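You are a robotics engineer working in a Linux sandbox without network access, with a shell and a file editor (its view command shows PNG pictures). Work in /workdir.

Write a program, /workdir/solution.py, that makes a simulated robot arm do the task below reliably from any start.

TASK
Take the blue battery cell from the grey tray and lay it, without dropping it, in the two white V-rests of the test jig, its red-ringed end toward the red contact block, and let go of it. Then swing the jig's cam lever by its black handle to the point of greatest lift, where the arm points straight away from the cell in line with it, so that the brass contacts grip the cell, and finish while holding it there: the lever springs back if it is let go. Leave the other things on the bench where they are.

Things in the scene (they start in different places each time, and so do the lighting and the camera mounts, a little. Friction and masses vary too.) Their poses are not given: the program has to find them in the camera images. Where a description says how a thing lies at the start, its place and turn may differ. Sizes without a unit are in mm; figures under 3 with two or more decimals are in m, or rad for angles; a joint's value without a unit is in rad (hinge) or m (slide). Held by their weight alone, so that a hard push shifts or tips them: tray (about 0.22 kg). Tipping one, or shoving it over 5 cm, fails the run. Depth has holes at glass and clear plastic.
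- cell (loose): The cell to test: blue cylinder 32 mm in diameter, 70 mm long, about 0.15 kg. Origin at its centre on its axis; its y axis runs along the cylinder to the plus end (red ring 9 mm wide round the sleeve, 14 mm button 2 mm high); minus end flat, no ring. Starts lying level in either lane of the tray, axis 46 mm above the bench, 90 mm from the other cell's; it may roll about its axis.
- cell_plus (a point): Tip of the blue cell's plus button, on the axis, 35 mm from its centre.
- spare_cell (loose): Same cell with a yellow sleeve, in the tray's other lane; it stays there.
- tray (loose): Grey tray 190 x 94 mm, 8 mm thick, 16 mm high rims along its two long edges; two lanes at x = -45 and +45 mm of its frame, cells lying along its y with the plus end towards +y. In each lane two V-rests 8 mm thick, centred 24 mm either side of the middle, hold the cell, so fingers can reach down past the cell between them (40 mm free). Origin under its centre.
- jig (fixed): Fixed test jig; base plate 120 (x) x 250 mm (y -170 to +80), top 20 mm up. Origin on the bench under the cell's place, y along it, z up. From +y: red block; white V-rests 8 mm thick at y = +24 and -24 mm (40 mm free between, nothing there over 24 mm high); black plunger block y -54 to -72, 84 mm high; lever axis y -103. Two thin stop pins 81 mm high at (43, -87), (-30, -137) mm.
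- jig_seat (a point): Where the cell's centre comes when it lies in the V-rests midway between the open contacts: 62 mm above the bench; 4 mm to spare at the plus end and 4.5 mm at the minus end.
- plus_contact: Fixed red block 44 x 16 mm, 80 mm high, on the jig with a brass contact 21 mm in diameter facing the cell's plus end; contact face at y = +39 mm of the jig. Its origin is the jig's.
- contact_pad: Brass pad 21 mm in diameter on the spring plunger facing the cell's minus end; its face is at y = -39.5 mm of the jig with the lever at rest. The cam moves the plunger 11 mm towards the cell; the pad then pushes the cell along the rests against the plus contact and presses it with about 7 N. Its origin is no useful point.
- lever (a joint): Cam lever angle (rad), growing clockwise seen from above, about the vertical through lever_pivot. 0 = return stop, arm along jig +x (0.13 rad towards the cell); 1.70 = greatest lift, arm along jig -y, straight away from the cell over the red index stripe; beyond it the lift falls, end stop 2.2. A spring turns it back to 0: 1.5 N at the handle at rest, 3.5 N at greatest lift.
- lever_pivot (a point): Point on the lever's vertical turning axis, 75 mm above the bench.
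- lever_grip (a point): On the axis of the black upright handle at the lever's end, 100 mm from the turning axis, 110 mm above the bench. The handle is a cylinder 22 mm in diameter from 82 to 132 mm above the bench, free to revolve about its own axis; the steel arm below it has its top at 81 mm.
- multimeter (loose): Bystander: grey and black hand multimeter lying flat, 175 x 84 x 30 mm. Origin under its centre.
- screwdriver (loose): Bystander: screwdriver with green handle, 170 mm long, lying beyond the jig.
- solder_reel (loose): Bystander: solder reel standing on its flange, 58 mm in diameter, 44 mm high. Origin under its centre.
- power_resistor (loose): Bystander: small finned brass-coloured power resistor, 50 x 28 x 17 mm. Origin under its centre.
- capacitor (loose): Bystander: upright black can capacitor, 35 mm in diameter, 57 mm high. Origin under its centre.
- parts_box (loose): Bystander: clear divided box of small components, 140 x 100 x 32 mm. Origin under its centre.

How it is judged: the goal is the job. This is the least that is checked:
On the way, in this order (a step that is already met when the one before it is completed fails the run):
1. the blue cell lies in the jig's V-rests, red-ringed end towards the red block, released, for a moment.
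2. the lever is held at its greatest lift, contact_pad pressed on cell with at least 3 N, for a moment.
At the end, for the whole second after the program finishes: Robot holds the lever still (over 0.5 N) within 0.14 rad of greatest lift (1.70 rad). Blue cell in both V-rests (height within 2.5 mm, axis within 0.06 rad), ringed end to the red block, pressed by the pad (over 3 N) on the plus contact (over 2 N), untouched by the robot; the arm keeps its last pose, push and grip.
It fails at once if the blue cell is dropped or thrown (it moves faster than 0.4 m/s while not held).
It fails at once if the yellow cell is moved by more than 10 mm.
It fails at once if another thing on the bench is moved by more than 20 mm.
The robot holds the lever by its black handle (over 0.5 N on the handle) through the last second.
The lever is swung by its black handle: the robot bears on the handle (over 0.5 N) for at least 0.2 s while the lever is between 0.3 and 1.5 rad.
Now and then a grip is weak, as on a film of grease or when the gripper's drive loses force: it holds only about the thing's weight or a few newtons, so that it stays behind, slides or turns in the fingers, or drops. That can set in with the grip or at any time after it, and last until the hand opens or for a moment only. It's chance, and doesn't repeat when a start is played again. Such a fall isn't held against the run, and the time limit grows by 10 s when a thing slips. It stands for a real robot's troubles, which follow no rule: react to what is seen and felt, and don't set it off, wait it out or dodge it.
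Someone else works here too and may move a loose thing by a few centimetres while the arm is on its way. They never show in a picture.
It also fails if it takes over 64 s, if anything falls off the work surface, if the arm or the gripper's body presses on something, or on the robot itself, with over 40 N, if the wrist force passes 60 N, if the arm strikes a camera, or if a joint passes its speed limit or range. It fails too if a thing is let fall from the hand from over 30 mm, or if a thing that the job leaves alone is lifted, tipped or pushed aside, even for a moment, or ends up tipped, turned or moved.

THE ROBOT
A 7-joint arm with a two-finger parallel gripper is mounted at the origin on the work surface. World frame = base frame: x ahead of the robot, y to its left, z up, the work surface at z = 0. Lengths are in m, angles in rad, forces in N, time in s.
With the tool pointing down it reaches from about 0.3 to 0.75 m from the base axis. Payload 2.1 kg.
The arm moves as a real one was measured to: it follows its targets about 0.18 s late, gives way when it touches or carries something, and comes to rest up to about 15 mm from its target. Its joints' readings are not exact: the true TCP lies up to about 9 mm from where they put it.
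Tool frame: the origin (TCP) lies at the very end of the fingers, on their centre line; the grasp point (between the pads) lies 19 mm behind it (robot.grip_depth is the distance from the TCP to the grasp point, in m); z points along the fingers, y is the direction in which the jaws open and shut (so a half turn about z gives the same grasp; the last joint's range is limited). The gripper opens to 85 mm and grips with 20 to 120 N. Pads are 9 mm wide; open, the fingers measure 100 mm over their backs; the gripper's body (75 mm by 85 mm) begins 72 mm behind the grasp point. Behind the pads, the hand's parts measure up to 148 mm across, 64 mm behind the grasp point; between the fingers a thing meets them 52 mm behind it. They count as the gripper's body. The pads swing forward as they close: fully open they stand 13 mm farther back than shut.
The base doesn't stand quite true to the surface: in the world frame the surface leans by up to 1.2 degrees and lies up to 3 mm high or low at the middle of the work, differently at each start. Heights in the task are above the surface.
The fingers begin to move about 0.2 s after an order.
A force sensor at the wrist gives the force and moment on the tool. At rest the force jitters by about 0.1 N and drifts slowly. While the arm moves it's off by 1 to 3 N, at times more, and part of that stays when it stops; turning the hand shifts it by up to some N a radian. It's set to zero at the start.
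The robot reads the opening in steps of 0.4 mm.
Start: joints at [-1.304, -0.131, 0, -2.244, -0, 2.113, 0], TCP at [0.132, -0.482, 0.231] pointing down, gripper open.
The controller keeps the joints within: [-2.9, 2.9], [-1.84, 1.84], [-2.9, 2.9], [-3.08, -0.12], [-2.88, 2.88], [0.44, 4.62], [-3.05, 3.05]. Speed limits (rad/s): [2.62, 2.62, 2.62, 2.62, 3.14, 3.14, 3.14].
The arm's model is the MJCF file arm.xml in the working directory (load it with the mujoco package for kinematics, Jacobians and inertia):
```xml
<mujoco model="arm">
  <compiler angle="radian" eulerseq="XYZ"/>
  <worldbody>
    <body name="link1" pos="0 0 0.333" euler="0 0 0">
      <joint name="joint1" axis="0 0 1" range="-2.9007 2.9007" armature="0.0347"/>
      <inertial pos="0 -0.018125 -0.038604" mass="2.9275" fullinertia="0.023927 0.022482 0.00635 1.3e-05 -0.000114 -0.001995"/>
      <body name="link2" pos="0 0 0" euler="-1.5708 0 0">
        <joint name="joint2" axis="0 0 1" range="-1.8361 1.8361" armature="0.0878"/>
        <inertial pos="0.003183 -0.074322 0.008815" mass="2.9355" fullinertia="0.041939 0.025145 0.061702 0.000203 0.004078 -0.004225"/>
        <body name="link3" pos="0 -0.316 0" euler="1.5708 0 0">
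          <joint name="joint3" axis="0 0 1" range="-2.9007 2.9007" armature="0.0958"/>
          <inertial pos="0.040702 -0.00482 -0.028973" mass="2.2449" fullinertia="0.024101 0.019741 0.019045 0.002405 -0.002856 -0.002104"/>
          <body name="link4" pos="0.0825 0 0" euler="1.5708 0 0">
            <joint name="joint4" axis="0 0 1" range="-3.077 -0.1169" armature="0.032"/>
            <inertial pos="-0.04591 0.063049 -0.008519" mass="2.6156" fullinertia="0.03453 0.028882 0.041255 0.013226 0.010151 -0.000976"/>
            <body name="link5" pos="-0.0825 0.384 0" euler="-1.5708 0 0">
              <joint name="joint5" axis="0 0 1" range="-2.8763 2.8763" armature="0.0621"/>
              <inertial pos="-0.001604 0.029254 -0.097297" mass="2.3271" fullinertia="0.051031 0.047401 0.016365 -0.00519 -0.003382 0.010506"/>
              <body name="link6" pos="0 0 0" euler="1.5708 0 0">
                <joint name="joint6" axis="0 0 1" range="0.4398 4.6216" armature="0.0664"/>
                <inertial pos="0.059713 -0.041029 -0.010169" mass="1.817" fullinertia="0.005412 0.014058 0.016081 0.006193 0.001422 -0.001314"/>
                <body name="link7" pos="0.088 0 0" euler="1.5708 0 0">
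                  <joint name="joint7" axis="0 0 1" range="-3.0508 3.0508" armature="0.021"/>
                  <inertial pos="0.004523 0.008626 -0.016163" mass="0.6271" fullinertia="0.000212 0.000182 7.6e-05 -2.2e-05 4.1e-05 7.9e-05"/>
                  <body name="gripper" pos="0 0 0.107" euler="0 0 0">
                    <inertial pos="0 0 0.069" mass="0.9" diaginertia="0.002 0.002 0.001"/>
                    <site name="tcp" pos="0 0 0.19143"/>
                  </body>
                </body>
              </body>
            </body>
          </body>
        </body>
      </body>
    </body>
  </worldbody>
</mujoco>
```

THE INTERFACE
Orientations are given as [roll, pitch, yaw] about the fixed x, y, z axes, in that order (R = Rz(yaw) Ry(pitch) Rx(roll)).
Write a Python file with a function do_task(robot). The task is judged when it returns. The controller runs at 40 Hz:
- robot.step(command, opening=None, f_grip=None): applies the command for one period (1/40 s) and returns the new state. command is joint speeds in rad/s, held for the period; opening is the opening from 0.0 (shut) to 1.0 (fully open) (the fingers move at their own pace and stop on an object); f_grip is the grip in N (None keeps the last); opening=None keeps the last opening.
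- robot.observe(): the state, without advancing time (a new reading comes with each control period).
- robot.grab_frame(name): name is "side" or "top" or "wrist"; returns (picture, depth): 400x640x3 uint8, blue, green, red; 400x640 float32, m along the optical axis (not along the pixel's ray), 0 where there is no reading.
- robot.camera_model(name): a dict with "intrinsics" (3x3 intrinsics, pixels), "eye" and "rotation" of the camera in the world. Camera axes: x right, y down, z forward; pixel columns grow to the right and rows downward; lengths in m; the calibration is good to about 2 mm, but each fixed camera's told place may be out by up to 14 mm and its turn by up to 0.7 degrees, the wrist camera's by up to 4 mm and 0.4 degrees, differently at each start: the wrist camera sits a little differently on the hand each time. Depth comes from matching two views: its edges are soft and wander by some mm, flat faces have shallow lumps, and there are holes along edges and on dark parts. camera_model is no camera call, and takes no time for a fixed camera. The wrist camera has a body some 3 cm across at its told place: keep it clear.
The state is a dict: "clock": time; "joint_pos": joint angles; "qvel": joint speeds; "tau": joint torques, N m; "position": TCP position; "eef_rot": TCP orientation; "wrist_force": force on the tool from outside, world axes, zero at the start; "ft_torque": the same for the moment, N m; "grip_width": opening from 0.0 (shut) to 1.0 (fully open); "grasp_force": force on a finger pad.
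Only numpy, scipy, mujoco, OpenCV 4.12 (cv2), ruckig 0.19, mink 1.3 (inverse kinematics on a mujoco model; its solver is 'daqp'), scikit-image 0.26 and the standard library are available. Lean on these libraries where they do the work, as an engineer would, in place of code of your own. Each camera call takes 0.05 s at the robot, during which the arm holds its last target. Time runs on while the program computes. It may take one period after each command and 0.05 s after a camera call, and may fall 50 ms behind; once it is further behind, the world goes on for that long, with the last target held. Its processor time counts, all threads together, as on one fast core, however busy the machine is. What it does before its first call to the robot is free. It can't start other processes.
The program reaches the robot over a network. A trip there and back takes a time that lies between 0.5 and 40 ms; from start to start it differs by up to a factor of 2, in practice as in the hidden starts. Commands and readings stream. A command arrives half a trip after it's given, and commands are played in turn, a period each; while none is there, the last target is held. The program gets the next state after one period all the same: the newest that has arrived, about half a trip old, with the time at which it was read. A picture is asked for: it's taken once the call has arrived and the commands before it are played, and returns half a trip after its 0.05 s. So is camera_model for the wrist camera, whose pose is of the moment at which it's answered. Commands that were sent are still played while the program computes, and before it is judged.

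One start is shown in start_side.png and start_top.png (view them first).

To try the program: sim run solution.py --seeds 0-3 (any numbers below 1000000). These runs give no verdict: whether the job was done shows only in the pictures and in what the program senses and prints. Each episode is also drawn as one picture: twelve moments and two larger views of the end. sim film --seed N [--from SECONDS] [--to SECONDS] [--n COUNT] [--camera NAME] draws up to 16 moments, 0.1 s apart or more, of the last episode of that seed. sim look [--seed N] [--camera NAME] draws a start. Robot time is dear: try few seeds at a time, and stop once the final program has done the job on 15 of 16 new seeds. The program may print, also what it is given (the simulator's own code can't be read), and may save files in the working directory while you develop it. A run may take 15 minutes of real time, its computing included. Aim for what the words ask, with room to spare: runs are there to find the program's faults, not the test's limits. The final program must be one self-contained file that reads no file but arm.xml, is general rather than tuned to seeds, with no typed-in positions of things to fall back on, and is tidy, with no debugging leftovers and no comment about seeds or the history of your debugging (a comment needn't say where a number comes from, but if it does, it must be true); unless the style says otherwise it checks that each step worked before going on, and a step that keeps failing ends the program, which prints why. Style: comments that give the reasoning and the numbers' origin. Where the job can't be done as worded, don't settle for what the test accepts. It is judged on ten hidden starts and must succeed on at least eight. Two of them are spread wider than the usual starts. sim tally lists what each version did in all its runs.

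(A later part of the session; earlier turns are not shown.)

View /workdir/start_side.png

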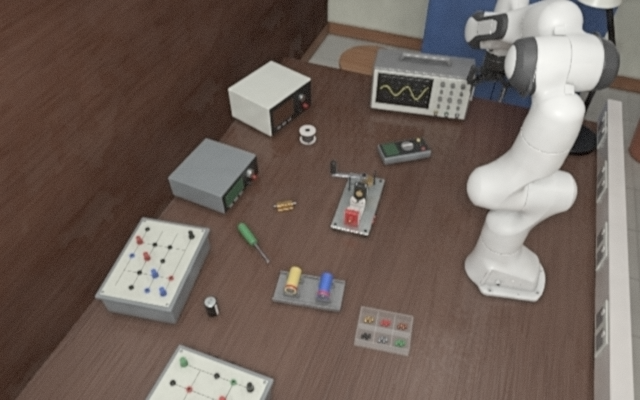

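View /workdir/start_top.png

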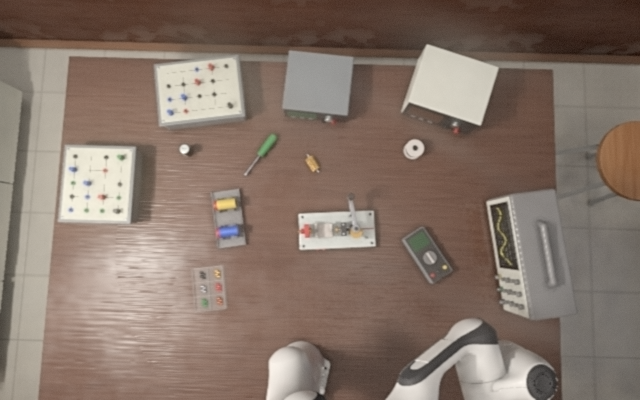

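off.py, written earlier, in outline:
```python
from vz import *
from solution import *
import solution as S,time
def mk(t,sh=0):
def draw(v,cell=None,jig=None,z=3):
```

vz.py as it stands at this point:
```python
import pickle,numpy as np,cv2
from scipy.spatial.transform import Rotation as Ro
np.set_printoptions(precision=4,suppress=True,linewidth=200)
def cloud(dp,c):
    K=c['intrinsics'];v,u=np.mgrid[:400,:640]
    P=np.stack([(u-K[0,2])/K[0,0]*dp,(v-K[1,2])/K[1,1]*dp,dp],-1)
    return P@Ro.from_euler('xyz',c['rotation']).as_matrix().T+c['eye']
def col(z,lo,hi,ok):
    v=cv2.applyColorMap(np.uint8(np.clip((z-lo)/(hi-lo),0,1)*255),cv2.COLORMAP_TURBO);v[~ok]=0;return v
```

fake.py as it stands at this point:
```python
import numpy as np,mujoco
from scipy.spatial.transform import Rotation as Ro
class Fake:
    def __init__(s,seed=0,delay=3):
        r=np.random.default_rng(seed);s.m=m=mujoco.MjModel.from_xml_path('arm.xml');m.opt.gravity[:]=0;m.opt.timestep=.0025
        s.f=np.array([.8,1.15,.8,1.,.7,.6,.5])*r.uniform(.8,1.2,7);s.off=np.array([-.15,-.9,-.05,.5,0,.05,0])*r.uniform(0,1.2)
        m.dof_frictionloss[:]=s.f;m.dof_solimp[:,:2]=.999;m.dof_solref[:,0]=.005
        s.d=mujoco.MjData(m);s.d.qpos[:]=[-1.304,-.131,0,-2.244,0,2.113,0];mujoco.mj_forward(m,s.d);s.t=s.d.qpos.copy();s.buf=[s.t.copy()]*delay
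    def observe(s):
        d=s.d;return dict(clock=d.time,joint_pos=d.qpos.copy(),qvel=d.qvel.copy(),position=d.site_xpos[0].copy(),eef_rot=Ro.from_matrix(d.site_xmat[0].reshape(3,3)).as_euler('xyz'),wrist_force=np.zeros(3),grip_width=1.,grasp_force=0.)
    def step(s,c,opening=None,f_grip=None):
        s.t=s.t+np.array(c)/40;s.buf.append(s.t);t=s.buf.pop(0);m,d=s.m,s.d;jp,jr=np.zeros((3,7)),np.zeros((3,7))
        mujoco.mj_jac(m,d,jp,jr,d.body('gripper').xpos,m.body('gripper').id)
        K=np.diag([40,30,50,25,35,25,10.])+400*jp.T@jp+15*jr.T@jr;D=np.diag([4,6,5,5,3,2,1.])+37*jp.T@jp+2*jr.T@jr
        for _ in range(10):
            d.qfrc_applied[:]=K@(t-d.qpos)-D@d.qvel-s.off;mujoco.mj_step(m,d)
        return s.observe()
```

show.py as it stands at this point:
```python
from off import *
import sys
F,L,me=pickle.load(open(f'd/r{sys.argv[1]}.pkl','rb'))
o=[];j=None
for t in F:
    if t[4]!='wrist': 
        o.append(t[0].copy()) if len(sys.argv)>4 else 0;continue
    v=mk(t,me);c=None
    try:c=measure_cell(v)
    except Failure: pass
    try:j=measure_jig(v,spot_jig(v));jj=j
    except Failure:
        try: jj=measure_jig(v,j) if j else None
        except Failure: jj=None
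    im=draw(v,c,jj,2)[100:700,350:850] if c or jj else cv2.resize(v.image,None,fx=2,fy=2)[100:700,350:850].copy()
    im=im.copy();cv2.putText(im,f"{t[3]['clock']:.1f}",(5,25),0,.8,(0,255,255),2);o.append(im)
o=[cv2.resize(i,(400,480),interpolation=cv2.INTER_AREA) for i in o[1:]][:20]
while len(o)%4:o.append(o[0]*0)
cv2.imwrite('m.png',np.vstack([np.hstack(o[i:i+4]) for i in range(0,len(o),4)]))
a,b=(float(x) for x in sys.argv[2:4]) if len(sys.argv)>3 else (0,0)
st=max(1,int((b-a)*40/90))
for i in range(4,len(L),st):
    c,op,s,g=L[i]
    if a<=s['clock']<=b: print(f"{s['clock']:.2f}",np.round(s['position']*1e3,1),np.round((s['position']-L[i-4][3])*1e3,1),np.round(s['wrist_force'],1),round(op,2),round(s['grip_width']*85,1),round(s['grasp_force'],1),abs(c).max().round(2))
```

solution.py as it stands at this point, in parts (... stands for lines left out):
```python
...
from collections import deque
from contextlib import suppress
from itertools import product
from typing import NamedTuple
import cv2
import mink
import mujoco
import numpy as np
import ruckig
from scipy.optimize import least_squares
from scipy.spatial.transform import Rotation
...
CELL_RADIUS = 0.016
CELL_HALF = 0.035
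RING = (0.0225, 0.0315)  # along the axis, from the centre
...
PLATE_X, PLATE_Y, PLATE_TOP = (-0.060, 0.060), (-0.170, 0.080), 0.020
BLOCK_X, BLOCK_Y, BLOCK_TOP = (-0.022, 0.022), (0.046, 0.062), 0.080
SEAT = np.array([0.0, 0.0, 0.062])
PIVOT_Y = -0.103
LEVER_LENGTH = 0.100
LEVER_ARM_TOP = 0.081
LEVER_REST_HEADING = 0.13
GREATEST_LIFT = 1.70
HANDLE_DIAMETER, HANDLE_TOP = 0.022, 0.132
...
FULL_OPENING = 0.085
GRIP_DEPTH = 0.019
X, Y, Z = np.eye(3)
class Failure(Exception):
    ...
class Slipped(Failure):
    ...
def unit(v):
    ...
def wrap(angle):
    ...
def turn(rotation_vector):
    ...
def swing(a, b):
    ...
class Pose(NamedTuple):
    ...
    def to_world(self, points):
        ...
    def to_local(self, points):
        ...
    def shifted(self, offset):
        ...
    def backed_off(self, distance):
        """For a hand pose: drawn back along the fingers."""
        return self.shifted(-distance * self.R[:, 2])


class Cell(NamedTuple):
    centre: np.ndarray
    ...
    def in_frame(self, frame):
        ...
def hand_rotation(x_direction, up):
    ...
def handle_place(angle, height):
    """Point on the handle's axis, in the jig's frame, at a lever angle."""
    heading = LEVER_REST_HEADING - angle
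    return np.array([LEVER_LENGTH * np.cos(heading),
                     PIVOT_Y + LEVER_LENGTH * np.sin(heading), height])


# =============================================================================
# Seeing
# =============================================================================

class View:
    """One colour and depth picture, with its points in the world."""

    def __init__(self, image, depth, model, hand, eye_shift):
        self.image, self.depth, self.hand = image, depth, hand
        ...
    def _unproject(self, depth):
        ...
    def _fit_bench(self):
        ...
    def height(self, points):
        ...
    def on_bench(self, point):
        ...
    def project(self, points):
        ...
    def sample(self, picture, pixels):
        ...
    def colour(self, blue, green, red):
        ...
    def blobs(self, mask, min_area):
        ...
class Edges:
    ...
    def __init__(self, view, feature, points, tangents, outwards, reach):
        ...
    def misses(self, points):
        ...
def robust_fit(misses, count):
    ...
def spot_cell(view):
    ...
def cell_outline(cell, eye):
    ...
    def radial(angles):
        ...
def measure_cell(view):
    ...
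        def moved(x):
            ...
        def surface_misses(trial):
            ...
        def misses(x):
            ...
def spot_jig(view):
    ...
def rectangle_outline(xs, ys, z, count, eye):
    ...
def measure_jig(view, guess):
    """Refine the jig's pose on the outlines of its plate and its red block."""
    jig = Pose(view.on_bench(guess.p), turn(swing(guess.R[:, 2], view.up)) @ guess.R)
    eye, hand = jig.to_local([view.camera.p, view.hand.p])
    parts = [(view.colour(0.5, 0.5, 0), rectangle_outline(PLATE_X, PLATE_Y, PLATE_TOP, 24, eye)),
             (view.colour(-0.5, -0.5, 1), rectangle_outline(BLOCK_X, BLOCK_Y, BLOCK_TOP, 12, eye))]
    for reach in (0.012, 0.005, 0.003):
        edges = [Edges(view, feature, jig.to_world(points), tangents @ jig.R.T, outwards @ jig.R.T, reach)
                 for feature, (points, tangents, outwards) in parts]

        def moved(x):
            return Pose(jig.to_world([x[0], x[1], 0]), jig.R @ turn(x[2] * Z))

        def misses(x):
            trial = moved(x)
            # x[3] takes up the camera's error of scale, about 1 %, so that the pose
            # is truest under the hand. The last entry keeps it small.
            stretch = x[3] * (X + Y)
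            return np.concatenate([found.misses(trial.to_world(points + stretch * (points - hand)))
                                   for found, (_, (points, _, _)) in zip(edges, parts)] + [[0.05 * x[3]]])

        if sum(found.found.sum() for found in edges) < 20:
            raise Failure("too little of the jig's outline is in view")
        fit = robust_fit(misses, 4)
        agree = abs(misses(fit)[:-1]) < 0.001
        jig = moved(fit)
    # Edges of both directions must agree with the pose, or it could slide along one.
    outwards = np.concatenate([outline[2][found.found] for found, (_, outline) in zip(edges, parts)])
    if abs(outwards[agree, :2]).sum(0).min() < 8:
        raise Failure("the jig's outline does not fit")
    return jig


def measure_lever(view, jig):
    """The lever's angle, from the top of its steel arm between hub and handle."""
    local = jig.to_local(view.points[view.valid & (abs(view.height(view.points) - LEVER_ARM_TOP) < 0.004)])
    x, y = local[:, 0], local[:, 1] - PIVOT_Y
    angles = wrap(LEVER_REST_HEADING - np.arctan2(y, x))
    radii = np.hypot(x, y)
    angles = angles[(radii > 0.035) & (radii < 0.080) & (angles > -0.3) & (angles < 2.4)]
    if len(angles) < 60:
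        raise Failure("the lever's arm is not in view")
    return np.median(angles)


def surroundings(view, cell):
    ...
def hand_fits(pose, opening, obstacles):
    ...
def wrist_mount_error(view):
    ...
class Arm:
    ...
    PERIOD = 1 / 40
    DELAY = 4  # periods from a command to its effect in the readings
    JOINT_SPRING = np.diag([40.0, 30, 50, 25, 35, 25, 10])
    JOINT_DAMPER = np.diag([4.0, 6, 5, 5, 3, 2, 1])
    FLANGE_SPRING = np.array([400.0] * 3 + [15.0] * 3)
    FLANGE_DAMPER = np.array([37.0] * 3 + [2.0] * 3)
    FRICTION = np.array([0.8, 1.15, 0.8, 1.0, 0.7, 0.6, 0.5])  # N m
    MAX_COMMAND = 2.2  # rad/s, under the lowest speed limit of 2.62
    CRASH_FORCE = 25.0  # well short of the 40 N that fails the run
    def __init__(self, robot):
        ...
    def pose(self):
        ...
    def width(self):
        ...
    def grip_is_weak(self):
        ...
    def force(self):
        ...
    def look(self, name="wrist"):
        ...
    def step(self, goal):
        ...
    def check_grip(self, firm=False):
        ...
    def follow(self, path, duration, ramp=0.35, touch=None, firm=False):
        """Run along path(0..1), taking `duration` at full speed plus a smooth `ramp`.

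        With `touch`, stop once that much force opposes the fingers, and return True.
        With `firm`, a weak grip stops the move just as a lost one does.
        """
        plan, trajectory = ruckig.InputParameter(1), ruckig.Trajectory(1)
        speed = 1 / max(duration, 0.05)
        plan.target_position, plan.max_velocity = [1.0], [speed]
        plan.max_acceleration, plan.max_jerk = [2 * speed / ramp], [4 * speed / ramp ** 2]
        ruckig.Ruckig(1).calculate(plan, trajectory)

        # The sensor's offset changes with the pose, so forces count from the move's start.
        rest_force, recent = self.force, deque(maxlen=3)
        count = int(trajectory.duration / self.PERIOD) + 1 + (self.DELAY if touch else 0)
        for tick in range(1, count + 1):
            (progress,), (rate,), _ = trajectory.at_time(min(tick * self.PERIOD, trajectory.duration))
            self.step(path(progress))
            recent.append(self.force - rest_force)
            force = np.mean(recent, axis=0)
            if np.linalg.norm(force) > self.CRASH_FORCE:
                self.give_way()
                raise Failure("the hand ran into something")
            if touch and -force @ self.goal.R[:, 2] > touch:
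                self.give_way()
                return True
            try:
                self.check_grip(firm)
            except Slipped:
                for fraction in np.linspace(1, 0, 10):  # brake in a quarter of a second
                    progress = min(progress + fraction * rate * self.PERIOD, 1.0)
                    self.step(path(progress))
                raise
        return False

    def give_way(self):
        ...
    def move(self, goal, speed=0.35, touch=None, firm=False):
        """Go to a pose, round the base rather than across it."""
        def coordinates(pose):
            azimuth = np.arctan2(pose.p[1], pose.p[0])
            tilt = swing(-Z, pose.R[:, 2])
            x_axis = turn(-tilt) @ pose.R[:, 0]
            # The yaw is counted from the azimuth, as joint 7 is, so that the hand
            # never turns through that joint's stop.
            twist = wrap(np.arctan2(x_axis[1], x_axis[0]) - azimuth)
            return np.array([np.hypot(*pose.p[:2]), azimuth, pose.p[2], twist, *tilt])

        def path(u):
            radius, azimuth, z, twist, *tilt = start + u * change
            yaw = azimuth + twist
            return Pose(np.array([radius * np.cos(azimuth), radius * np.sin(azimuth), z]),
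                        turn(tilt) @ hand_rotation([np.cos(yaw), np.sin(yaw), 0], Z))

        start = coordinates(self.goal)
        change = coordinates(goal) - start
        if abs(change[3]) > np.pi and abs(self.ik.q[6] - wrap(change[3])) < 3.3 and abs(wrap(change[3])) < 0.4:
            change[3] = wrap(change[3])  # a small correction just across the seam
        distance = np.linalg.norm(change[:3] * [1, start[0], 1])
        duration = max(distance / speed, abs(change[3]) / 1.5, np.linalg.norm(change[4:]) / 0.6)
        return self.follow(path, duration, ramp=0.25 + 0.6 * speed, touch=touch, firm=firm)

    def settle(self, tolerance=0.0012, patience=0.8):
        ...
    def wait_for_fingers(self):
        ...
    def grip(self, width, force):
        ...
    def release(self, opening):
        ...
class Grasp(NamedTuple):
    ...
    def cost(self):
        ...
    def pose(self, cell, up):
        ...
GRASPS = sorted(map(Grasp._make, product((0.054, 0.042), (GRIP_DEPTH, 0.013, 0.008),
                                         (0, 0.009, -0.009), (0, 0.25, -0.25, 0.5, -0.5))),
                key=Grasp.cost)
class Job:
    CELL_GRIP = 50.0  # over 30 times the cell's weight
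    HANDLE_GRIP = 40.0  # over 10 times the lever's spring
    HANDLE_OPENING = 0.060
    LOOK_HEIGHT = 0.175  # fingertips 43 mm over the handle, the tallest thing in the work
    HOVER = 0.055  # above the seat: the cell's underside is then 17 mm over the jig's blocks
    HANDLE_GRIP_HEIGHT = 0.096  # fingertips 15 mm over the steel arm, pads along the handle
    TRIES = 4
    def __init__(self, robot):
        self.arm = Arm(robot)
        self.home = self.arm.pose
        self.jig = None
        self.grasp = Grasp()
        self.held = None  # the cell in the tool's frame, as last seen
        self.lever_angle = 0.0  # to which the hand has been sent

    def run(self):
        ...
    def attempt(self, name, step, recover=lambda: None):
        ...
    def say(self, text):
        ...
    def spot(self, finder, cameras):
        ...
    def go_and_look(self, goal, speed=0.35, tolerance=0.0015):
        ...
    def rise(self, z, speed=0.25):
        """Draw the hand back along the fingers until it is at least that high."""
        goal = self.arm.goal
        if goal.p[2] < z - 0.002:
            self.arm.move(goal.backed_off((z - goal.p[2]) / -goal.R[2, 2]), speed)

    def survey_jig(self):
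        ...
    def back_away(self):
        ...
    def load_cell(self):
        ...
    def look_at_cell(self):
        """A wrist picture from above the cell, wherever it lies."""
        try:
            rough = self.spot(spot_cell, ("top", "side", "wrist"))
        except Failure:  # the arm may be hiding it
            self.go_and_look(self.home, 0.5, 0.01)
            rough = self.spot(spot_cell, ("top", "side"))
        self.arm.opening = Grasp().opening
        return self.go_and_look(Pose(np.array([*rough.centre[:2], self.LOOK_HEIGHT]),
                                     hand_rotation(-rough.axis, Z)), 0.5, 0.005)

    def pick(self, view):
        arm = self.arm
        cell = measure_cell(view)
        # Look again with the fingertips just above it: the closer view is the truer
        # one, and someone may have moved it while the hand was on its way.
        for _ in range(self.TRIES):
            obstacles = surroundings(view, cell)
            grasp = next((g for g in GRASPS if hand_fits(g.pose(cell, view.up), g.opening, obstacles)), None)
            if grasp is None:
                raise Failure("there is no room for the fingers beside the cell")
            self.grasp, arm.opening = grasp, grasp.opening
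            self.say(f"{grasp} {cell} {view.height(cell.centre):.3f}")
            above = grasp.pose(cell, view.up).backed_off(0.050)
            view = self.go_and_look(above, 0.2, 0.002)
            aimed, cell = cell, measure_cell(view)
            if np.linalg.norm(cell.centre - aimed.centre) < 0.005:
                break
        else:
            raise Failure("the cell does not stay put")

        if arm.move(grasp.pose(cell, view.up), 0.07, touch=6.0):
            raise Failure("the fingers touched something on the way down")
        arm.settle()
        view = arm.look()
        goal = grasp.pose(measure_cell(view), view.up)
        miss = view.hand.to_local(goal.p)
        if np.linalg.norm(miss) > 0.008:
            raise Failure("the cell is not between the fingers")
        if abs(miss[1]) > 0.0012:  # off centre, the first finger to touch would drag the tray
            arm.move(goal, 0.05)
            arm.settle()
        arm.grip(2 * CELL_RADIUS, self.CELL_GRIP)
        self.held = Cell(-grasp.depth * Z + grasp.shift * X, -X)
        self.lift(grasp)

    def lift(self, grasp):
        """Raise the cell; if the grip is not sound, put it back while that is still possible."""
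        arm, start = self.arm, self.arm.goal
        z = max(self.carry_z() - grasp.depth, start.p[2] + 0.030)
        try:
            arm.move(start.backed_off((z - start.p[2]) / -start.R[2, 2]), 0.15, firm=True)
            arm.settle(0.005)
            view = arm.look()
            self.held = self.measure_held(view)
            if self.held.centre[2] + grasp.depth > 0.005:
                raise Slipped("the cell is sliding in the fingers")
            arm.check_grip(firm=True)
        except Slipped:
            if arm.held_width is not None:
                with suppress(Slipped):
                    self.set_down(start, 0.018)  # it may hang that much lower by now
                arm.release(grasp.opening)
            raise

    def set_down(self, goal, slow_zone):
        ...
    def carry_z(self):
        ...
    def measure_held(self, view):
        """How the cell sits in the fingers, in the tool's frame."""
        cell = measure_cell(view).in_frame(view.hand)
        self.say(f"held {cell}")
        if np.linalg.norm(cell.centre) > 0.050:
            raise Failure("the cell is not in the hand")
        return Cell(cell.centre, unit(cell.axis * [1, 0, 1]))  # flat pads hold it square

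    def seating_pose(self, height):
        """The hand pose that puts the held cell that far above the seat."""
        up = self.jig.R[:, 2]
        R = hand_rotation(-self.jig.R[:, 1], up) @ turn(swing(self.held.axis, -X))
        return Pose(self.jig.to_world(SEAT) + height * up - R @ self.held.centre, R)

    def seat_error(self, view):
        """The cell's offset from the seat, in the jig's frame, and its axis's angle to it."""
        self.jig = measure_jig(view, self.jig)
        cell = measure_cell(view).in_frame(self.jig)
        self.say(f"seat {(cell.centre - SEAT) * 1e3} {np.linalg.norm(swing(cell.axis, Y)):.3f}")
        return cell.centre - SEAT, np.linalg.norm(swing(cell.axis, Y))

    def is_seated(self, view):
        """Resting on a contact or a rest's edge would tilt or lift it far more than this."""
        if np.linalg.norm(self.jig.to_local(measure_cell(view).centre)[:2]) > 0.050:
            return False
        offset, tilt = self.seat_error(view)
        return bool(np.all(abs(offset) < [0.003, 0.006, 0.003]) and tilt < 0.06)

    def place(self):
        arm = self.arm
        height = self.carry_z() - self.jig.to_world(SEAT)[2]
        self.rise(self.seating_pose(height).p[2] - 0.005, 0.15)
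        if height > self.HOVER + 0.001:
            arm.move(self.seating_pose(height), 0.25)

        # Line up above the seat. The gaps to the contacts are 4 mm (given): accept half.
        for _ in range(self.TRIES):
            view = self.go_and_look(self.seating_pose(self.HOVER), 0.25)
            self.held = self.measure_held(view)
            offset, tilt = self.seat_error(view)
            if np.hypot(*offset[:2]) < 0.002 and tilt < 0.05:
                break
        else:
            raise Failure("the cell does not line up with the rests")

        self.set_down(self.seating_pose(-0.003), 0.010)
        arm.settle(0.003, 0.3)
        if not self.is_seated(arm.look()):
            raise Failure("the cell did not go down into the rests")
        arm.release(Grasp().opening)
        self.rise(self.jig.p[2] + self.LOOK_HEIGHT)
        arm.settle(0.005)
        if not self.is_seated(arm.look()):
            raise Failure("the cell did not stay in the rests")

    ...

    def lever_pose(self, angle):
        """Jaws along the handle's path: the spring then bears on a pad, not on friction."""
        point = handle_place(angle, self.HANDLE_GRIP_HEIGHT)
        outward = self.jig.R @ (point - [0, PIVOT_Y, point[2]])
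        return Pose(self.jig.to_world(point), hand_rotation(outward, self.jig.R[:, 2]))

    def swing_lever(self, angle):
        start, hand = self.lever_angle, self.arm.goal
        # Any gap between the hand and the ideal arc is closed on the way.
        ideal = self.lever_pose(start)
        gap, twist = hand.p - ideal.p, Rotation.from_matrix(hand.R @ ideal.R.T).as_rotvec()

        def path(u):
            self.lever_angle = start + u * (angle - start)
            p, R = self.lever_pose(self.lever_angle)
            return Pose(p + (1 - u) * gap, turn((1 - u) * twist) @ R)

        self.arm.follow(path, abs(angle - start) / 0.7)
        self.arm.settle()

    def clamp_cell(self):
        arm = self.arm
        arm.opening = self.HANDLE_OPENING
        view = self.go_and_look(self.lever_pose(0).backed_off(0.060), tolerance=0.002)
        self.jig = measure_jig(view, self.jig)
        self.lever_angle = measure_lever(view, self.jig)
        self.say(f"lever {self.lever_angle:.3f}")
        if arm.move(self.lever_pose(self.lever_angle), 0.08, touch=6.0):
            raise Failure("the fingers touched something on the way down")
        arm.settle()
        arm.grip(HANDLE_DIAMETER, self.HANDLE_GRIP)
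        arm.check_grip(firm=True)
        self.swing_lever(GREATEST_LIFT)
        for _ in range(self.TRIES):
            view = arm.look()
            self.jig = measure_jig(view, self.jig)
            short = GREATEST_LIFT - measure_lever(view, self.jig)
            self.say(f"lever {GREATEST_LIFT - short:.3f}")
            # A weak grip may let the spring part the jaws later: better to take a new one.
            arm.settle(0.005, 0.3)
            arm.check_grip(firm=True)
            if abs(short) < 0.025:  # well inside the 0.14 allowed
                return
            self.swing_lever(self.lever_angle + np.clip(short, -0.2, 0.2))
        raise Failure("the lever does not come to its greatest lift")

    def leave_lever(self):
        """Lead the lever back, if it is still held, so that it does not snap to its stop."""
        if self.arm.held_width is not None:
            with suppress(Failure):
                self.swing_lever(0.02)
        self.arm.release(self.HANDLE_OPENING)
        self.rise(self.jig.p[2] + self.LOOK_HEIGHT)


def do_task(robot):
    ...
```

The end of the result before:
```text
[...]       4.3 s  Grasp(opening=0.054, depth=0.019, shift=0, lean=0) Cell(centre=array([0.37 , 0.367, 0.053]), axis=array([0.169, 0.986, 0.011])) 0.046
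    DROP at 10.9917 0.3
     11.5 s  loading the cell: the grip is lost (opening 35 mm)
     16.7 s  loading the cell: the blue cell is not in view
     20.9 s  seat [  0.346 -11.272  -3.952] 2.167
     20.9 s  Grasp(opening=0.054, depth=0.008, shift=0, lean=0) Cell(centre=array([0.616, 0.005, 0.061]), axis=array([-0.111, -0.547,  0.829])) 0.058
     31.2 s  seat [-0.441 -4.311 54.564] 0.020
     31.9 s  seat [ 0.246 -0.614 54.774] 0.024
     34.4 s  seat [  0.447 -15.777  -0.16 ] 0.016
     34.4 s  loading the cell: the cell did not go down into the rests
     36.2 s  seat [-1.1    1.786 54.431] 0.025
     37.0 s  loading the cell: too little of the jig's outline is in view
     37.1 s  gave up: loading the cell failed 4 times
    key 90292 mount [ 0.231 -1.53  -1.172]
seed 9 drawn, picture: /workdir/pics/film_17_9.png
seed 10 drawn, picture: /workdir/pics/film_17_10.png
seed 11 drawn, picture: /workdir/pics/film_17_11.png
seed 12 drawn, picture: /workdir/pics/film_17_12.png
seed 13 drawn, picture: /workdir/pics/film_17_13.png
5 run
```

```bash
cd /workdir; cat > full.py <<'E'
from off import *
import sys
F,L,me=pickle.load(open(f'd/r{sys.argv[1]}.pkl','rb'));o=[]
for t in F:
    if float(sys.argv[2])<=t[3]['clock']<=float(sys.argv[3]):
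        v=mk(t,me if t[4]=='wrist' else 0);c=j=None
        try:c=measure_cell(v)
        except Failure as e: print(t[3]['clock'],t[4],e)
        im=draw(v,c,None,2) if c else cv2.resize(v.image,None,fx=2,fy=2)
        im=cv2.resize(im[:,240:1040],(533,533),interpolation=cv2.INTER_AREA);cv2.putText(im,f"{t[3]['clock']:.1f} {t[4]}",(5,25),0,.8,(0,255,255),2);o.append(im)
o=o[:15]
while len(o)%3:o.append(o[0]*0)
cv2.imwrite(sys.argv[4],np.vstack([np.hstack(o[i:i+3]) for i in range(0,len(o),3)]))
E
python full.py 90292 11 40 m.png; python full.py 30946 10 17 m2.png; python - <<'E'
from vz import *
for k,a,b in (('52400',7,11.5),('52400',27.8,30.5)):
  F,L,me=pickle.load(open(f'd/r{k}.pkl','rb'))
  for i in range(4,len(L),4):
    c,op,s,g=L[i]
    if a<s['clock']<b:print(f"{s['clock']:.2f}",np.round(s['position'][2]*1e3,1),np.round(s['wrist_force'],1),round(op,2),round(s['grip_width']*85,1),round(s['grasp_force'],1))
E
```

View /workdir/m.png

View /workdir/m2.png

```text
13.6167 top the blue cell is not in view
13.7 side the cell's red ring is not in view
16.6583 wrist the blue cell is not in view
17.3667 top the blue cell is not in view
17.4417 side too little of the cell is in view
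12.6667 top the blue cell is not in view
12.7583 side too little of the cell is in view
7.07 32.4 [-0.2 -0.1 -0.1] 0.0 54.1 0.0
7.17 32.4 [-0.3 -0.3 -0.2] 0.0 54.1 0.0
7.27 32.4 [-0.2 -0.5 -0.1] 0.0 53.3 0.0
7.37 32.4 [-0.2 -0.2 -0.1] 0.0 39.2 0.0
7.47 33.0 [-0.1  0.5 -0.8] 0.0 29.3 50.4
7.57 33.0 [-0.   0.2 -0.6] 0.0 29.3 50.6
7.67 33.1 [ 0.1  0.2 -0.6] 0.0 29.3 50.6
7.77 33.5 [-0.4 -0.3 -1.9] 0.0 29.3 50.5
7.87 38.4 [-0.1 -0.6 -2.6] 0.0 29.3 50.5
7.97 51.0 [-0.9 -2.  -1.4] 0.0 29.3 50.4
8.07 67.2 [-0.1 -1.2 -1.5] 0.0 31.1 13.3
8.17 83.7 [-0.6  1.1 -0.4] 0.0 28.9 55.2
8.27 96.5 [-0.4  0.5  0.1] 0.0 28.9 55.2
8.37 101.2 [-0.5 -0.1  0.2] 0.0 28.9 55.2
8.47 99.5 [-0.2 -0.  -0.9] 0.0 28.9 55.2
8.57 96.2 [-0.5 -0.6 -0.8] 0.0 28.9 55.2
8.67 90.6 [-0.7 -0.6 -0.5] 0.0 28.9 55.2
8.77 84.5 [-0.9 -0.2 -2.2] 0.0 28.9 55.2
8.87 78.9 [-0.9  0.1 -1.8] 0.0 28.9 55.2
8.97 73.5 [-0.7  0.2 -1.8] 0.0 28.9 55.2
9.07 68.0 [-0.3 -0.7 -1.1] 0.0 28.9 55.2
9.17 62.1 [-0.1  0.4 -0.7] 0.0 28.9 55.2
9.27 56.0 [-0.5 -0.7 -1.8] 0.0 28.9 55.2
9.37 51.0 [-0.4 -0.3 -2.4] 0.0 28.9 55.2
9.47 49.5 [-0.4 -0.2 -1.9] 0.0 28.9 55.2
9.57 49.6 [-0.2 -0.2 -1.6] 0.0 28.9 55.2
9.67 49.5 [-0.2  0.1 -1.4] 0.0 28.9 55.2
9.77 49.6 [-0.3 -0.1 -1.3] 0.0 28.9 55.2
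9.87 49.5 [-0.3 -0.  -1.3] 0.0 28.9 55.2
9.97 49.6 [-0.4 -0.1 -1.4] 0.0 28.9 55.2
10.07 49.6 [-0.4 -0.1 -1.3] 0.0 28.9 55.2
10.17 49.3 [-0.5 -0.3 -1.1] 0.0 28.9 55.2
10.27 48.5 [-0.7 -0.4 -1. ] 0.0 28.9 55.2
10.37 47.0 [ 0.3 -0.1 -1.4] 0.0 28.9 55.2
10.47 45.0 [ 0.  -0.8 -1.5] 0.0 28.9 55.2
10.57 42.7 [ 0.  -0.5 -2. ] 0.0 28.9 55.2
10.67 40.6 [-0.5 -0.6 -1.5] 0.0 28.9 55.2
10.77 38.8 [-0.4 -0.7 -0.7] 0.0 28.9 55.2
10.87 37.6 [-0.8 -0.4 -1. ] 0.0 28.9 55.2
10.97 36.7 [ 0.1  0.2 -0.6] 0.0 28.9 55.3
11.07 36.1 [-0.5 -0.1 -1. ] 0.0 28.9 55.3
11.17 35.5 [-1.6 -0.7  2.6] 0.0 28.9 55.6
11.27 35.5 [-1.4 -0.7  2.8] 0.0 28.9 55.7
11.37 36.5 [-0.4 -0.2 -0.8] 0.64 28.9 55.3
11.47 35.5 [-1.6 -0.8  5.3] 0.64 28.9 56.1
27.95 10.7 [-0.1 -0.2 -0.2] 0.0 54.1 0.0
28.05 10.7 [ 0.1 -0.2 -0. ] 0.0 54.1 0.0
28.15 10.7 [ 0.1 -0.3  0.1] 0.0 53.3 0.0
28.25 10.7 [ 0.1 -0.1  0.3] 0.0 39.2 0.0
28.35 11.5 [ 0.2 -0.2 -0.7] 0.0 28.5 51.1
28.45 11.3 [ 0.1 -0.1 -1.1] 0.0 28.5 51.1
28.55 11.1 [-0.3  0.2  1.1] 0.0 28.5 51.3
28.65 11.4 [-0.5  0.3 -1.9] 0.0 31.1 8.3
28.75 15.8 [-0.8 -0.9 -1.5] 0.0 28.1 55.9
28.85 21.2 [ 0.1 -0.5 -1.3] 0.0 28.1 56.0
28.95 23.5 [-0.4  0.1 -1. ] 0.0 28.1 56.0
29.05 23.6 [-0.3 -0.1 -1.6] 0.0 28.1 56.0
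29.15 23.5 [-0.1 -0.  -1.4] 0.0 28.1 56.0
29.25 22.9 [-0.4  0.1 -1.4] 0.0 28.1 56.0
29.35 22.0 [-0.4 -0.1 -1.4] 0.0 28.1 56.0
29.45 20.4 [ 0.2  0.1 -1.6] 0.0 28.1 56.0
29.55 18.3 [-0.7  0.3 -1.3] 0.0 28.1 56.0
29.65 16.0 [-1.   0.1 -1.9] 0.0 28.1 56.0
29.75 14.1 [-0.7 -0.8 -1.6] 0.0 28.1 56.0
29.85 13.5 [-0.6 -0.2 -0.3] 0.0 28.1 56.2
29.95 13.5 [-0.6 -0.   0.3] 0.0 28.1 56.2
30.05 13.5 [-0.5 -0.3  0.4] 0.0 28.1 56.2
30.15 13.5 [-0.7 -0.2  0.8] 0.0 28.1 56.2
30.25 13.5 [-0.6 -0.2  1.3] 0.0 28.1 56.2
30.35 13.5 [ 0.2 -0.3 -0.7] 0.64 28.1 56.2
30.45 13.5 [-0.6 -0.5  1.3] 0.64 28.1 56.2
```

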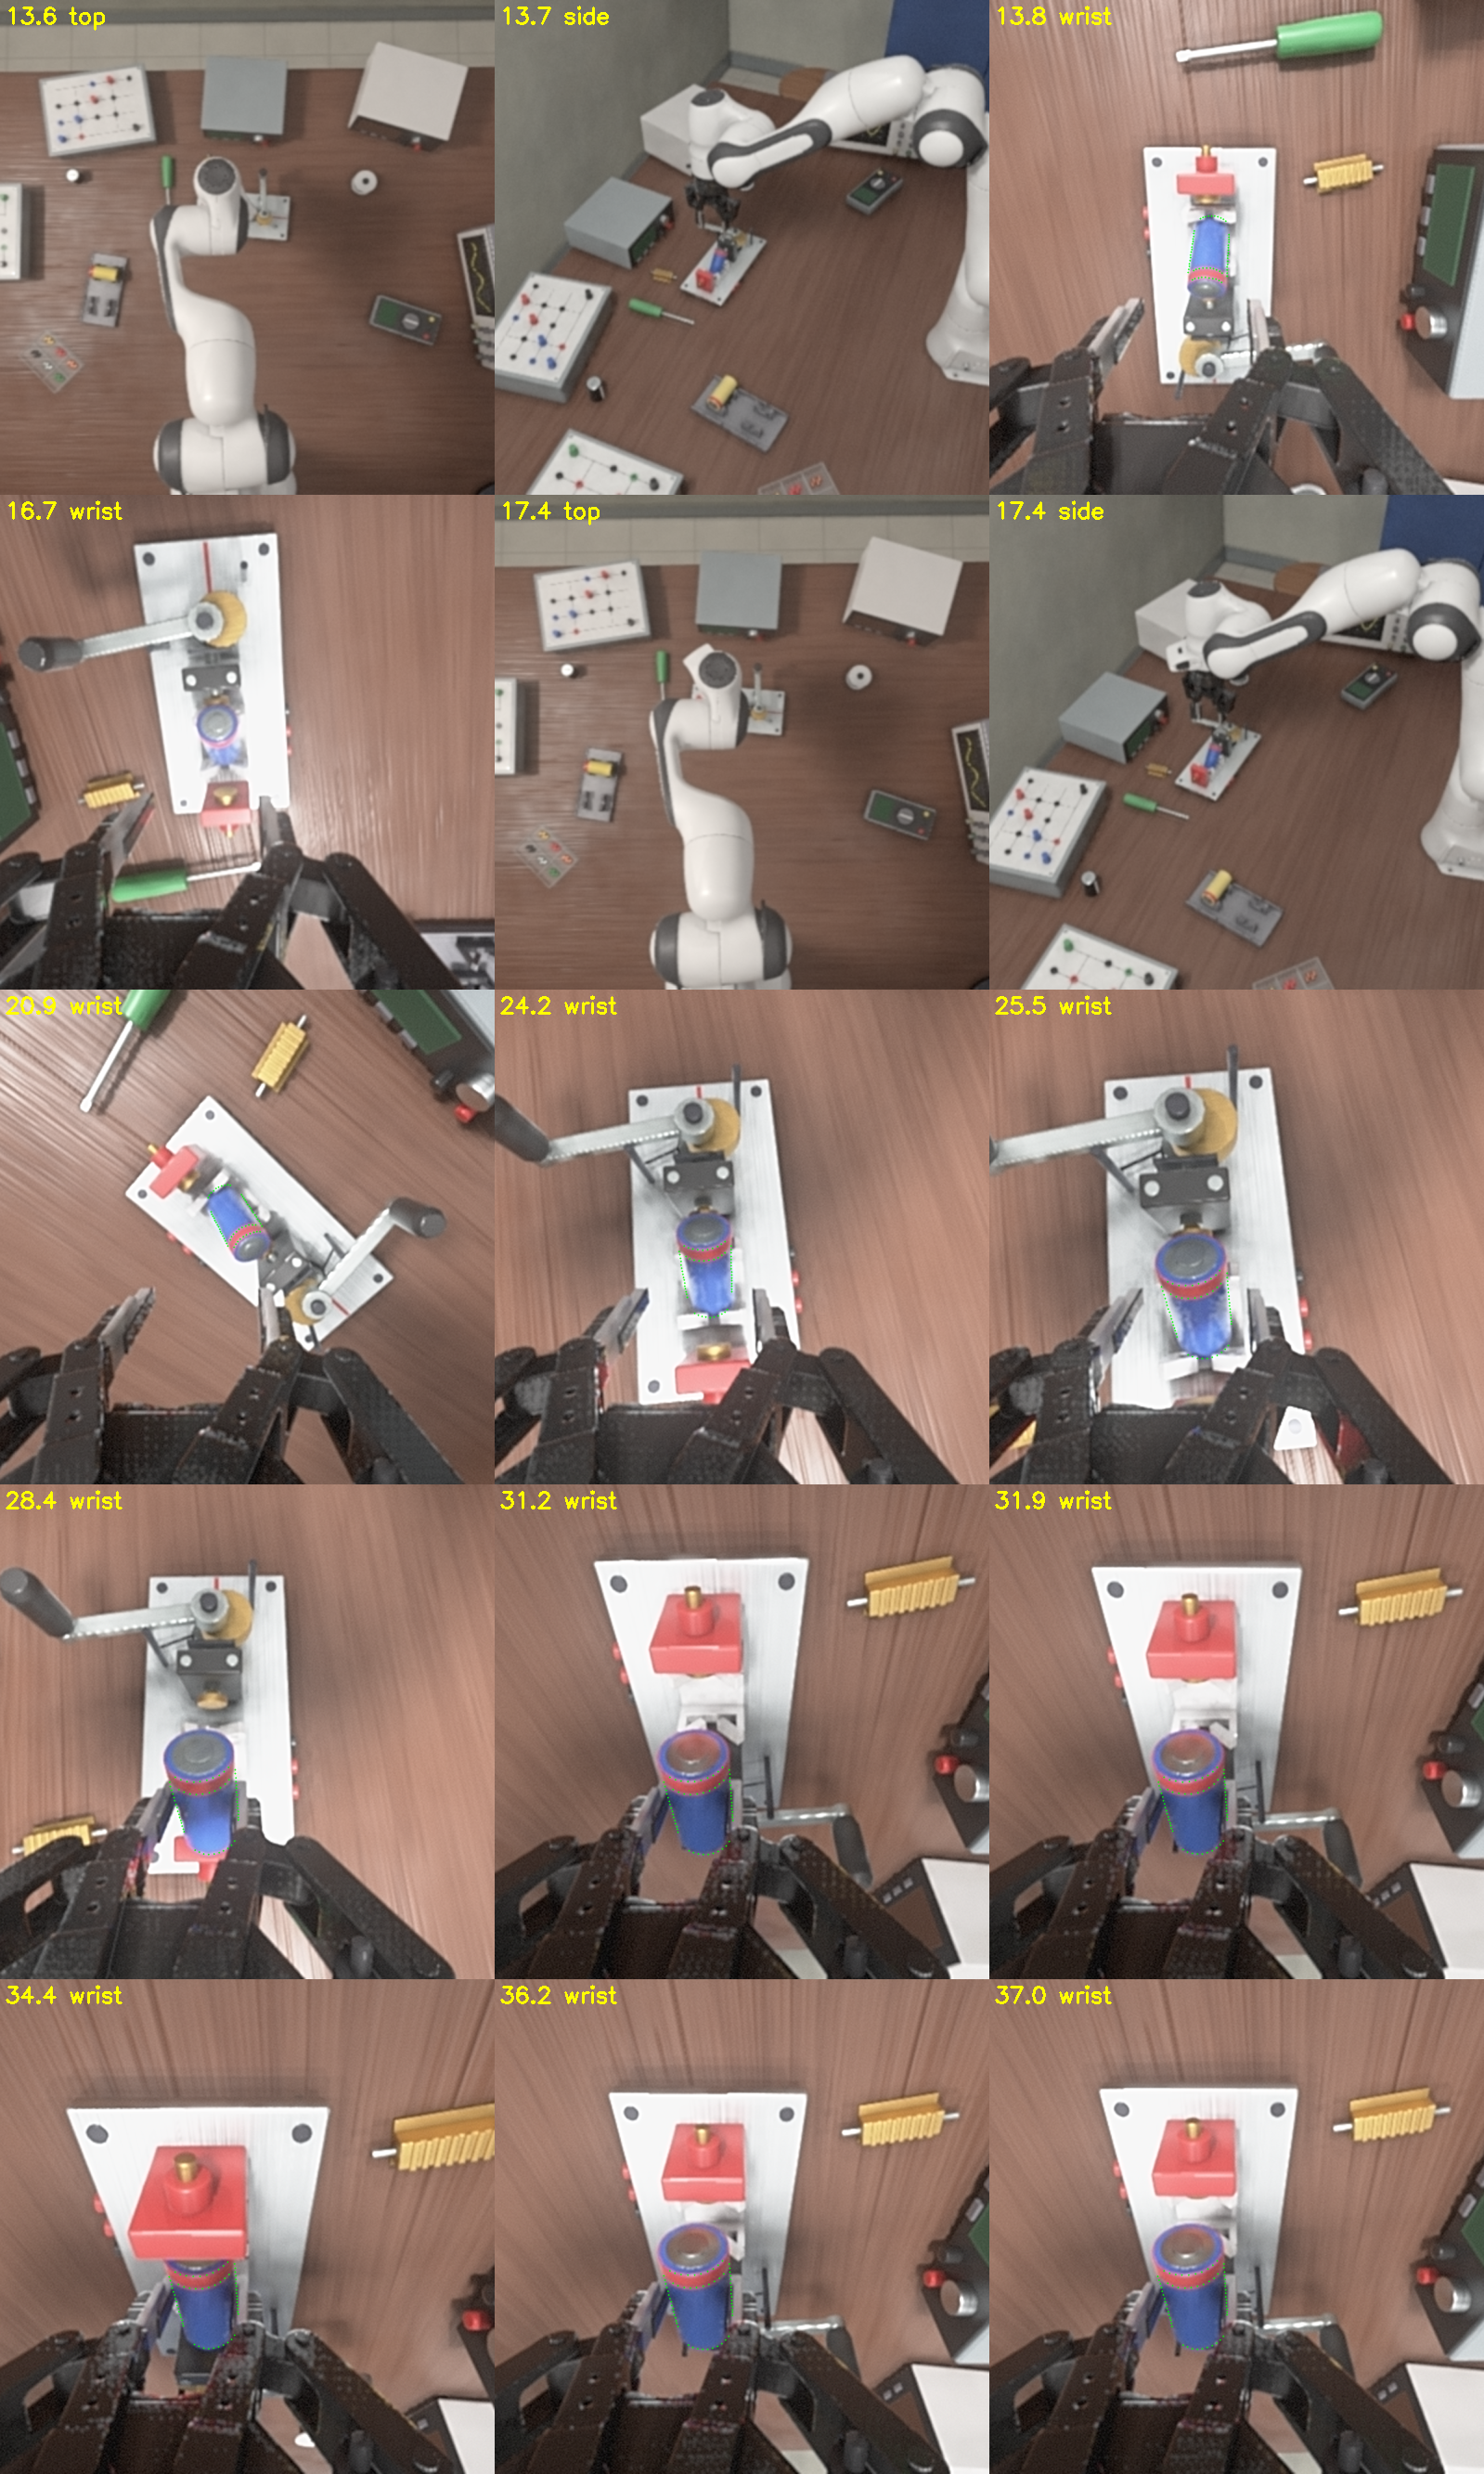

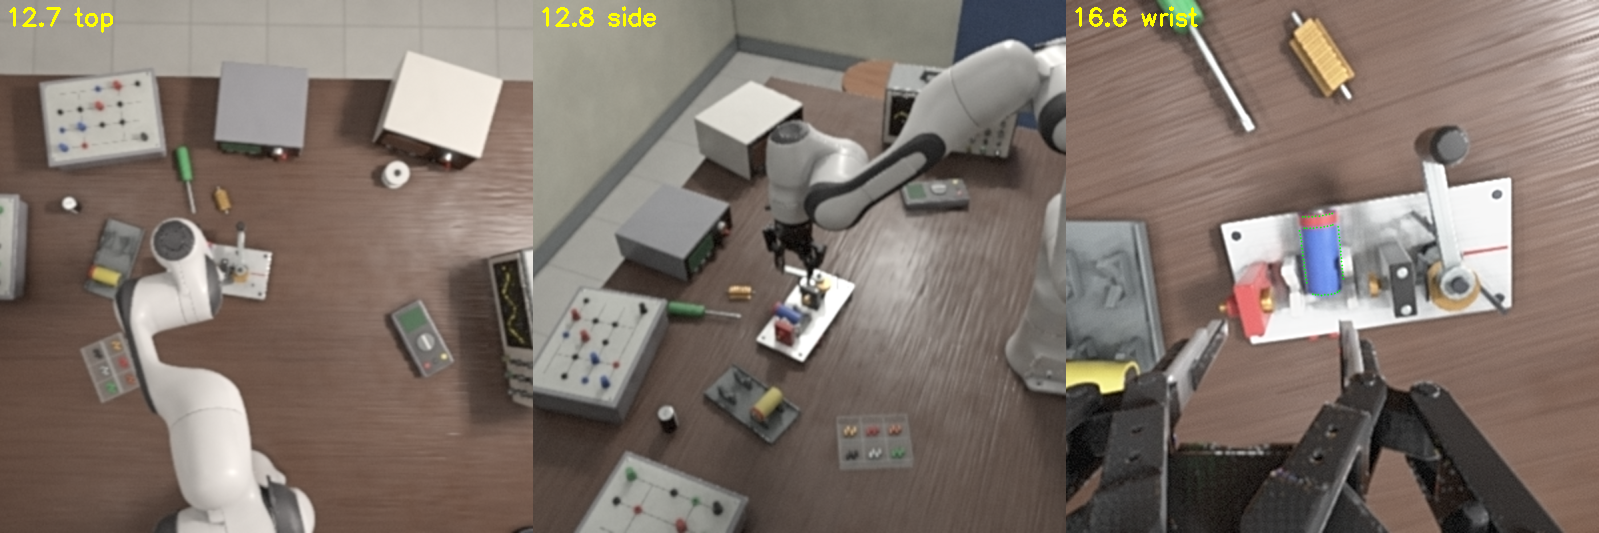

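```bash
cd /workdir; python - <<'E'
s=open('solution.py').read()
def rep(a,b):
    global s
    assert s.count(a)==1,(s.count(a),a); s=s.replace(a,b)
# joint 7 branch
rep('''            # The yaw is counted from the azimuth, as joint 7 is, so that the hand
            # never turns through that joint's stop.
''','')
a=s.index("        start = coordinates(self.goal)\n");b=s.index("        distance = np.linalg.norm(change[:3]")
s=s[:a]+'''        # The twist (yaw counted from the azimuth) is about minus joint 7, so keeping it
        # within a half turn keeps the hand from turning through that joint's stop.
        # A little beyond is allowed, to save a full turn: the elbow then swings out.
        start, end = coordinates(self.goal), coordinates(goal)
        start[3] = wrap(start[3] + self.ik.q[6]) - self.ik.q[6]
        nearest = start[3] + wrap(end[3] - start[3])
        if abs(nearest) < np.pi + 0.15:
            end[3] = nearest
        change = end - start
'''+s[b:]
rep("np.linspace(1, 0, 10):  # brake in a quarter of a second","np.linspace(1, 0, 8):  # brake over 0.2 s")
rep('''            arm.move(start.backed_off((z - start.p[2]) / -start.R[2, 2]), 0.15, firm=True)
            arm.settle(0.005)
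            view = arm.look()
            self.held = self.measure_held(view)
            if self.held.centre[2] + grasp.depth > 0.005:
''','''            try:
                arm.move(top, 0.15, firm=True)
            except Slipped:
                if arm.held_width is None or arm.grip_is_weak:
                    raise
                self.say("the grip weakened for a moment")
                arm.move(top, 0.15, firm=True)
            arm.settle(0.005)
            self.held = self.measure_held(arm.look())
            if -self.held.centre[2] < 0.6 * grasp.depth:
''')
rep('''start.p[2] + 0.030)
''','''start.p[2] + 0.030)
        top = start.backed_off((z - start.p[2]) / -start.R[2, 2])
''')
rep('''        self.say(f"held {cell}")
''','')
rep('''            self.say(f"{grasp} {cell} {view.height(cell.centre):.3f}")
''','')
a=s.index("    def seat_error");b=s.index("    def place")
s=s[:a]+'''    def seat_error(self, view):
        """The cell's offset from the seat, in the jig's frame, and its axis's angle to it."""
        with suppress(Failure):  # a leaning hand may see too little: the last pose then stands
            self.jig = measure_jig(view, self.jig)
        cell = measure_cell(view).in_frame(self.jig)
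        return cell.centre - SEAT, np.linalg.norm(swing(cell.axis, Y))

    def is_seated(self, view):
        """Whether the cell lies in both rests, the right way round.

        Caught on a contact or on a rest's edge it would be higher or tilted by far more
        than these limits. Level and at this height it can only be between the contacts,
        so its place along the axis needs no close test.
        """
        if np.linalg.norm(self.jig.to_local(measure_cell(view).centre)[:2]) > 0.050:
            return False
        offset, tilt = self.seat_error(view)
        return bool(abs(offset[0]) < 0.003 and abs(offset[2]) < 0.0025 and tilt < 0.06)

'''+s[b:]
rep('("top", "side", "wrist")','("top", "wrist", "side")')
rep('''        return self.go_and_look(Pose(np.array([*rough.centre[:2], self.LOOK_HEIGHT]),
                                     hand_rotation(-rough.axis, Z)), 0.5, 0.005)
''','''        if abs(rough.axis[2]) < 0.6:  # a rough slope is only believed when it is steep
            rough = Cell(rough.centre, unit(rough.axis * [1, 1, 0]))
        return self.go_and_look(Grasp().pose(rough, Z).backed_off_to(self.LOOK_HEIGHT), 0.5, 0.005)
''')
rep('''        return self.shifted(-distance * self.R[:, 2])
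''','''        return self.shifted(-distance * self.R[:, 2])

    def backed_off_to(self, z):
        return self.backed_off((z - self.p[2]) / -self.R[2, 2])
''')
rep('''        z = max(self.carry_z() - grasp.depth, start.p[2] + 0.030)
        top = start.backed_off((z - start.p[2]) / -start.R[2, 2])
''','''        top = start.backed_off_to(max(self.carry_z() - grasp.depth, start.p[2] + 0.030))
''')
rep('''        goal = self.arm.goal
        if goal.p[2] < z - 0.002:
            self.arm.move(goal.backed_off((z - goal.p[2]) / -goal.R[2, 2]), speed)
''','''        if self.arm.goal.p[2] < z - 0.002:
            self.arm.move(self.arm.goal.backed_off_to(z), speed)
''')
rep("outwards[agree, :2]).sum(0).min() < 8","outwards[agree, :2]).sum(0).min() < 6")
rep("    TRIES = 4\n","    TRIES = 5  # about as many fresh grips as the time limit has room for\n")
a=s.index("    def swing_lever");b=s.index("    def leave_lever")
s=s[:a]+'''    def swing_lever(self, angle):
        """Lead the handle along its arc; any gap between hand and arc is closed on the way."""
        hand = self.arm.goal
        start = lever_angle_of(self.jig.to_local(hand.p))
        ideal = self.lever_pose(start)
        gap, twist = hand.p - ideal.p, Rotation.from_matrix(hand.R @ ideal.R.T).as_rotvec()

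        def path(u):
            p, R = self.lever_pose(start + u * (angle - start))
            return Pose(p + (1 - u) * gap, turn((1 - u) * twist) @ R)

        self.arm.follow(path, abs(angle - start) / 0.7)  # rad/s: 70 mm/s at the handle
        self.arm.settle(patience=1.2)

    def clamp_cell(self):
        arm = self.arm
        arm.opening = self.HANDLE_OPENING
        # From 60 mm above the grip the fingertips clear the handle by 24 mm.
        view = self.go_and_look(self.lever_pose(0).backed_off(0.060), tolerance=0.002)
        self.jig = measure_jig(view, self.jig)
        if arm.move(self.lever_pose(measure_lever(view, self.jig)), 0.08, touch=6.0):
            raise Failure("the fingers touched something on the way down")
        arm.settle()
        arm.grip(HANDLE_DIAMETER, self.HANDLE_GRIP)
        arm.check_grip(firm=True)
        self.swing_lever(GREATEST_LIFT)

        # The lever itself is measured, as the fingers flex and the arm gives way.
        for _ in range(self.TRIES):
            view = arm.look()
            self.jig = measure_jig(view, self.jig)
            angle = measure_lever(view, self.jig)
            # A weak grip might let the spring part the jaws later: better take a new one.
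            arm.check_grip(firm=True)
            if abs(angle - GREATEST_LIFT) < 0.03:  # well inside the 0.14 allowed
                self.say(f"holding the lever at {angle:.2f} rad")
                return
            hand_angle = lever_angle_of(self.jig.to_local(view.hand.p))
            self.swing_lever(hand_angle + np.clip(GREATEST_LIFT - angle, -0.2, 0.2))
        raise Failure("the lever does not come to its greatest lift")

'''+s[b:]
rep("        self.lever_angle = 0.0  # to which the hand has been sent\n","")
rep('''# =============================================================================
# Seeing''','''def lever_angle_of(points):
    """The lever angle at which its arm would point at points given in the jig's frame."""
    return wrap(LEVER_REST_HEADING - np.arctan2(points[..., 1] - PIVOT_Y, points[..., 0]))


# =============================================================================
# Seeing''')
rep('''    x, y = local[:, 0], local[:, 1] - PIVOT_Y
    angles = wrap(LEVER_REST_HEADING - np.arctan2(y, x))
    radii = np.hypot(x, y)
    angles = angles[(radii > 0.035) & (radii < 0.080) & (angles > -0.3) & (angles < 2.4)]
''','''    angles, radii = lever_angle_of(local), np.hypot(local[:, 0], local[:, 1] - PIVOT_Y)
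    # The angles span the lever's travel, 0 to 2.2 (given), and leave out the plunger block.
    angles = angles[(radii > 0.035) & (radii < 0.080) & (angles > -0.3) & (angles < 2.4)]
''')
rep('''        if not self.is_seated(arm.look()):
            raise Failure("the cell did not stay in the rests")
''','''        if not self.is_seated(arm.look()):
            raise Failure("the cell did not stay in the rests")
        self.say("the cell lies in the rests")
''')
open('solution.py','w').write(s)
E
cat > t7.py <<'E'
from solution import *
from fake import Fake
np.set_printoptions(precision=2,suppress=True)
f=Fake(0,4);a=Arm(f);vm=[0]
st=f.step
def step(*x,**k):
    s=st(*x,**k);vm[0]=max(vm[0],abs(s['qvel']).max());return s
f.step=step
for p,tw in [((.5,.3,.175),3.05),((.5,.3,.08),-3.05),((.5,.3,.03),-3.0),((.5,.3,.1),-3.0),((.5,0,.1),-1.57),((.35,.2,.175),-3.1),((.35,.2,.03),3.1),((.35,.2,.1),3.1),((.68,.2,.175),3.13),((.68,.2,.03),3.13),((.68,0,.195),-1.57),((.77,-.1,.156),0),((.77,-.1,.096),0),((.3,0,.04),-1.5)]:
    y=np.arctan2(p[1],p[0])+tw;g=Pose(np.array(p),hand_rotation([np.cos(y),np.sin(y),0],Z));vm[0]=0;t=f.d.time
    a.move(g,.5);a.settle();print(p,tw,'t',round(f.d.time-t,1),'err',(a.pose.p-g.p)*1e3,Rotation.from_matrix(a.pose.R@g.R.T).magnitude().round(3),a.state['joint_pos'],round(vm[0],2))
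E
python t7.py
cat > f2.py <<'E'
_r=Job.run
def _nr(s):
    _r(s);s.leave_lever();v=s.go_and_look(Pose(s.jig.p+.175*Z,hand_rotation(-s.jig.R[:,1],Z)));print('after unclamping',s.seat_error(v),measure_lever(v,s.jig))
Job.run=_nr
E
cat >> hook.py <<'E'
_se=Job.seat_error
def _nse(s,v):
    r=_se(s,v);s.say(f"seat {r[0]*1e3} {r[1]:.3f}");return r
Job.seat_error=_nse
E
```

```text
Traceback (most recent call last):
  File "/workdir/t7.py", line 11, in <module>
    a.move(g,.5);a.settle();print(p,tw,'t',round(f.d.time-t,1),'err',(a.pose.p-g.p)*1e3,Rotation.from_matrix(a.pose.R@g.R.T).magnitude().round(3),a.state['joint_pos'],round(vm[0],2))
                                                                                        ^^^^^^^^^^^^^^^^^^^^^^^^^^^^^^^^^^^^^^^^^^^^^^^^^^^^^^
AttributeError: 'float' object has no attribute 'round'
```

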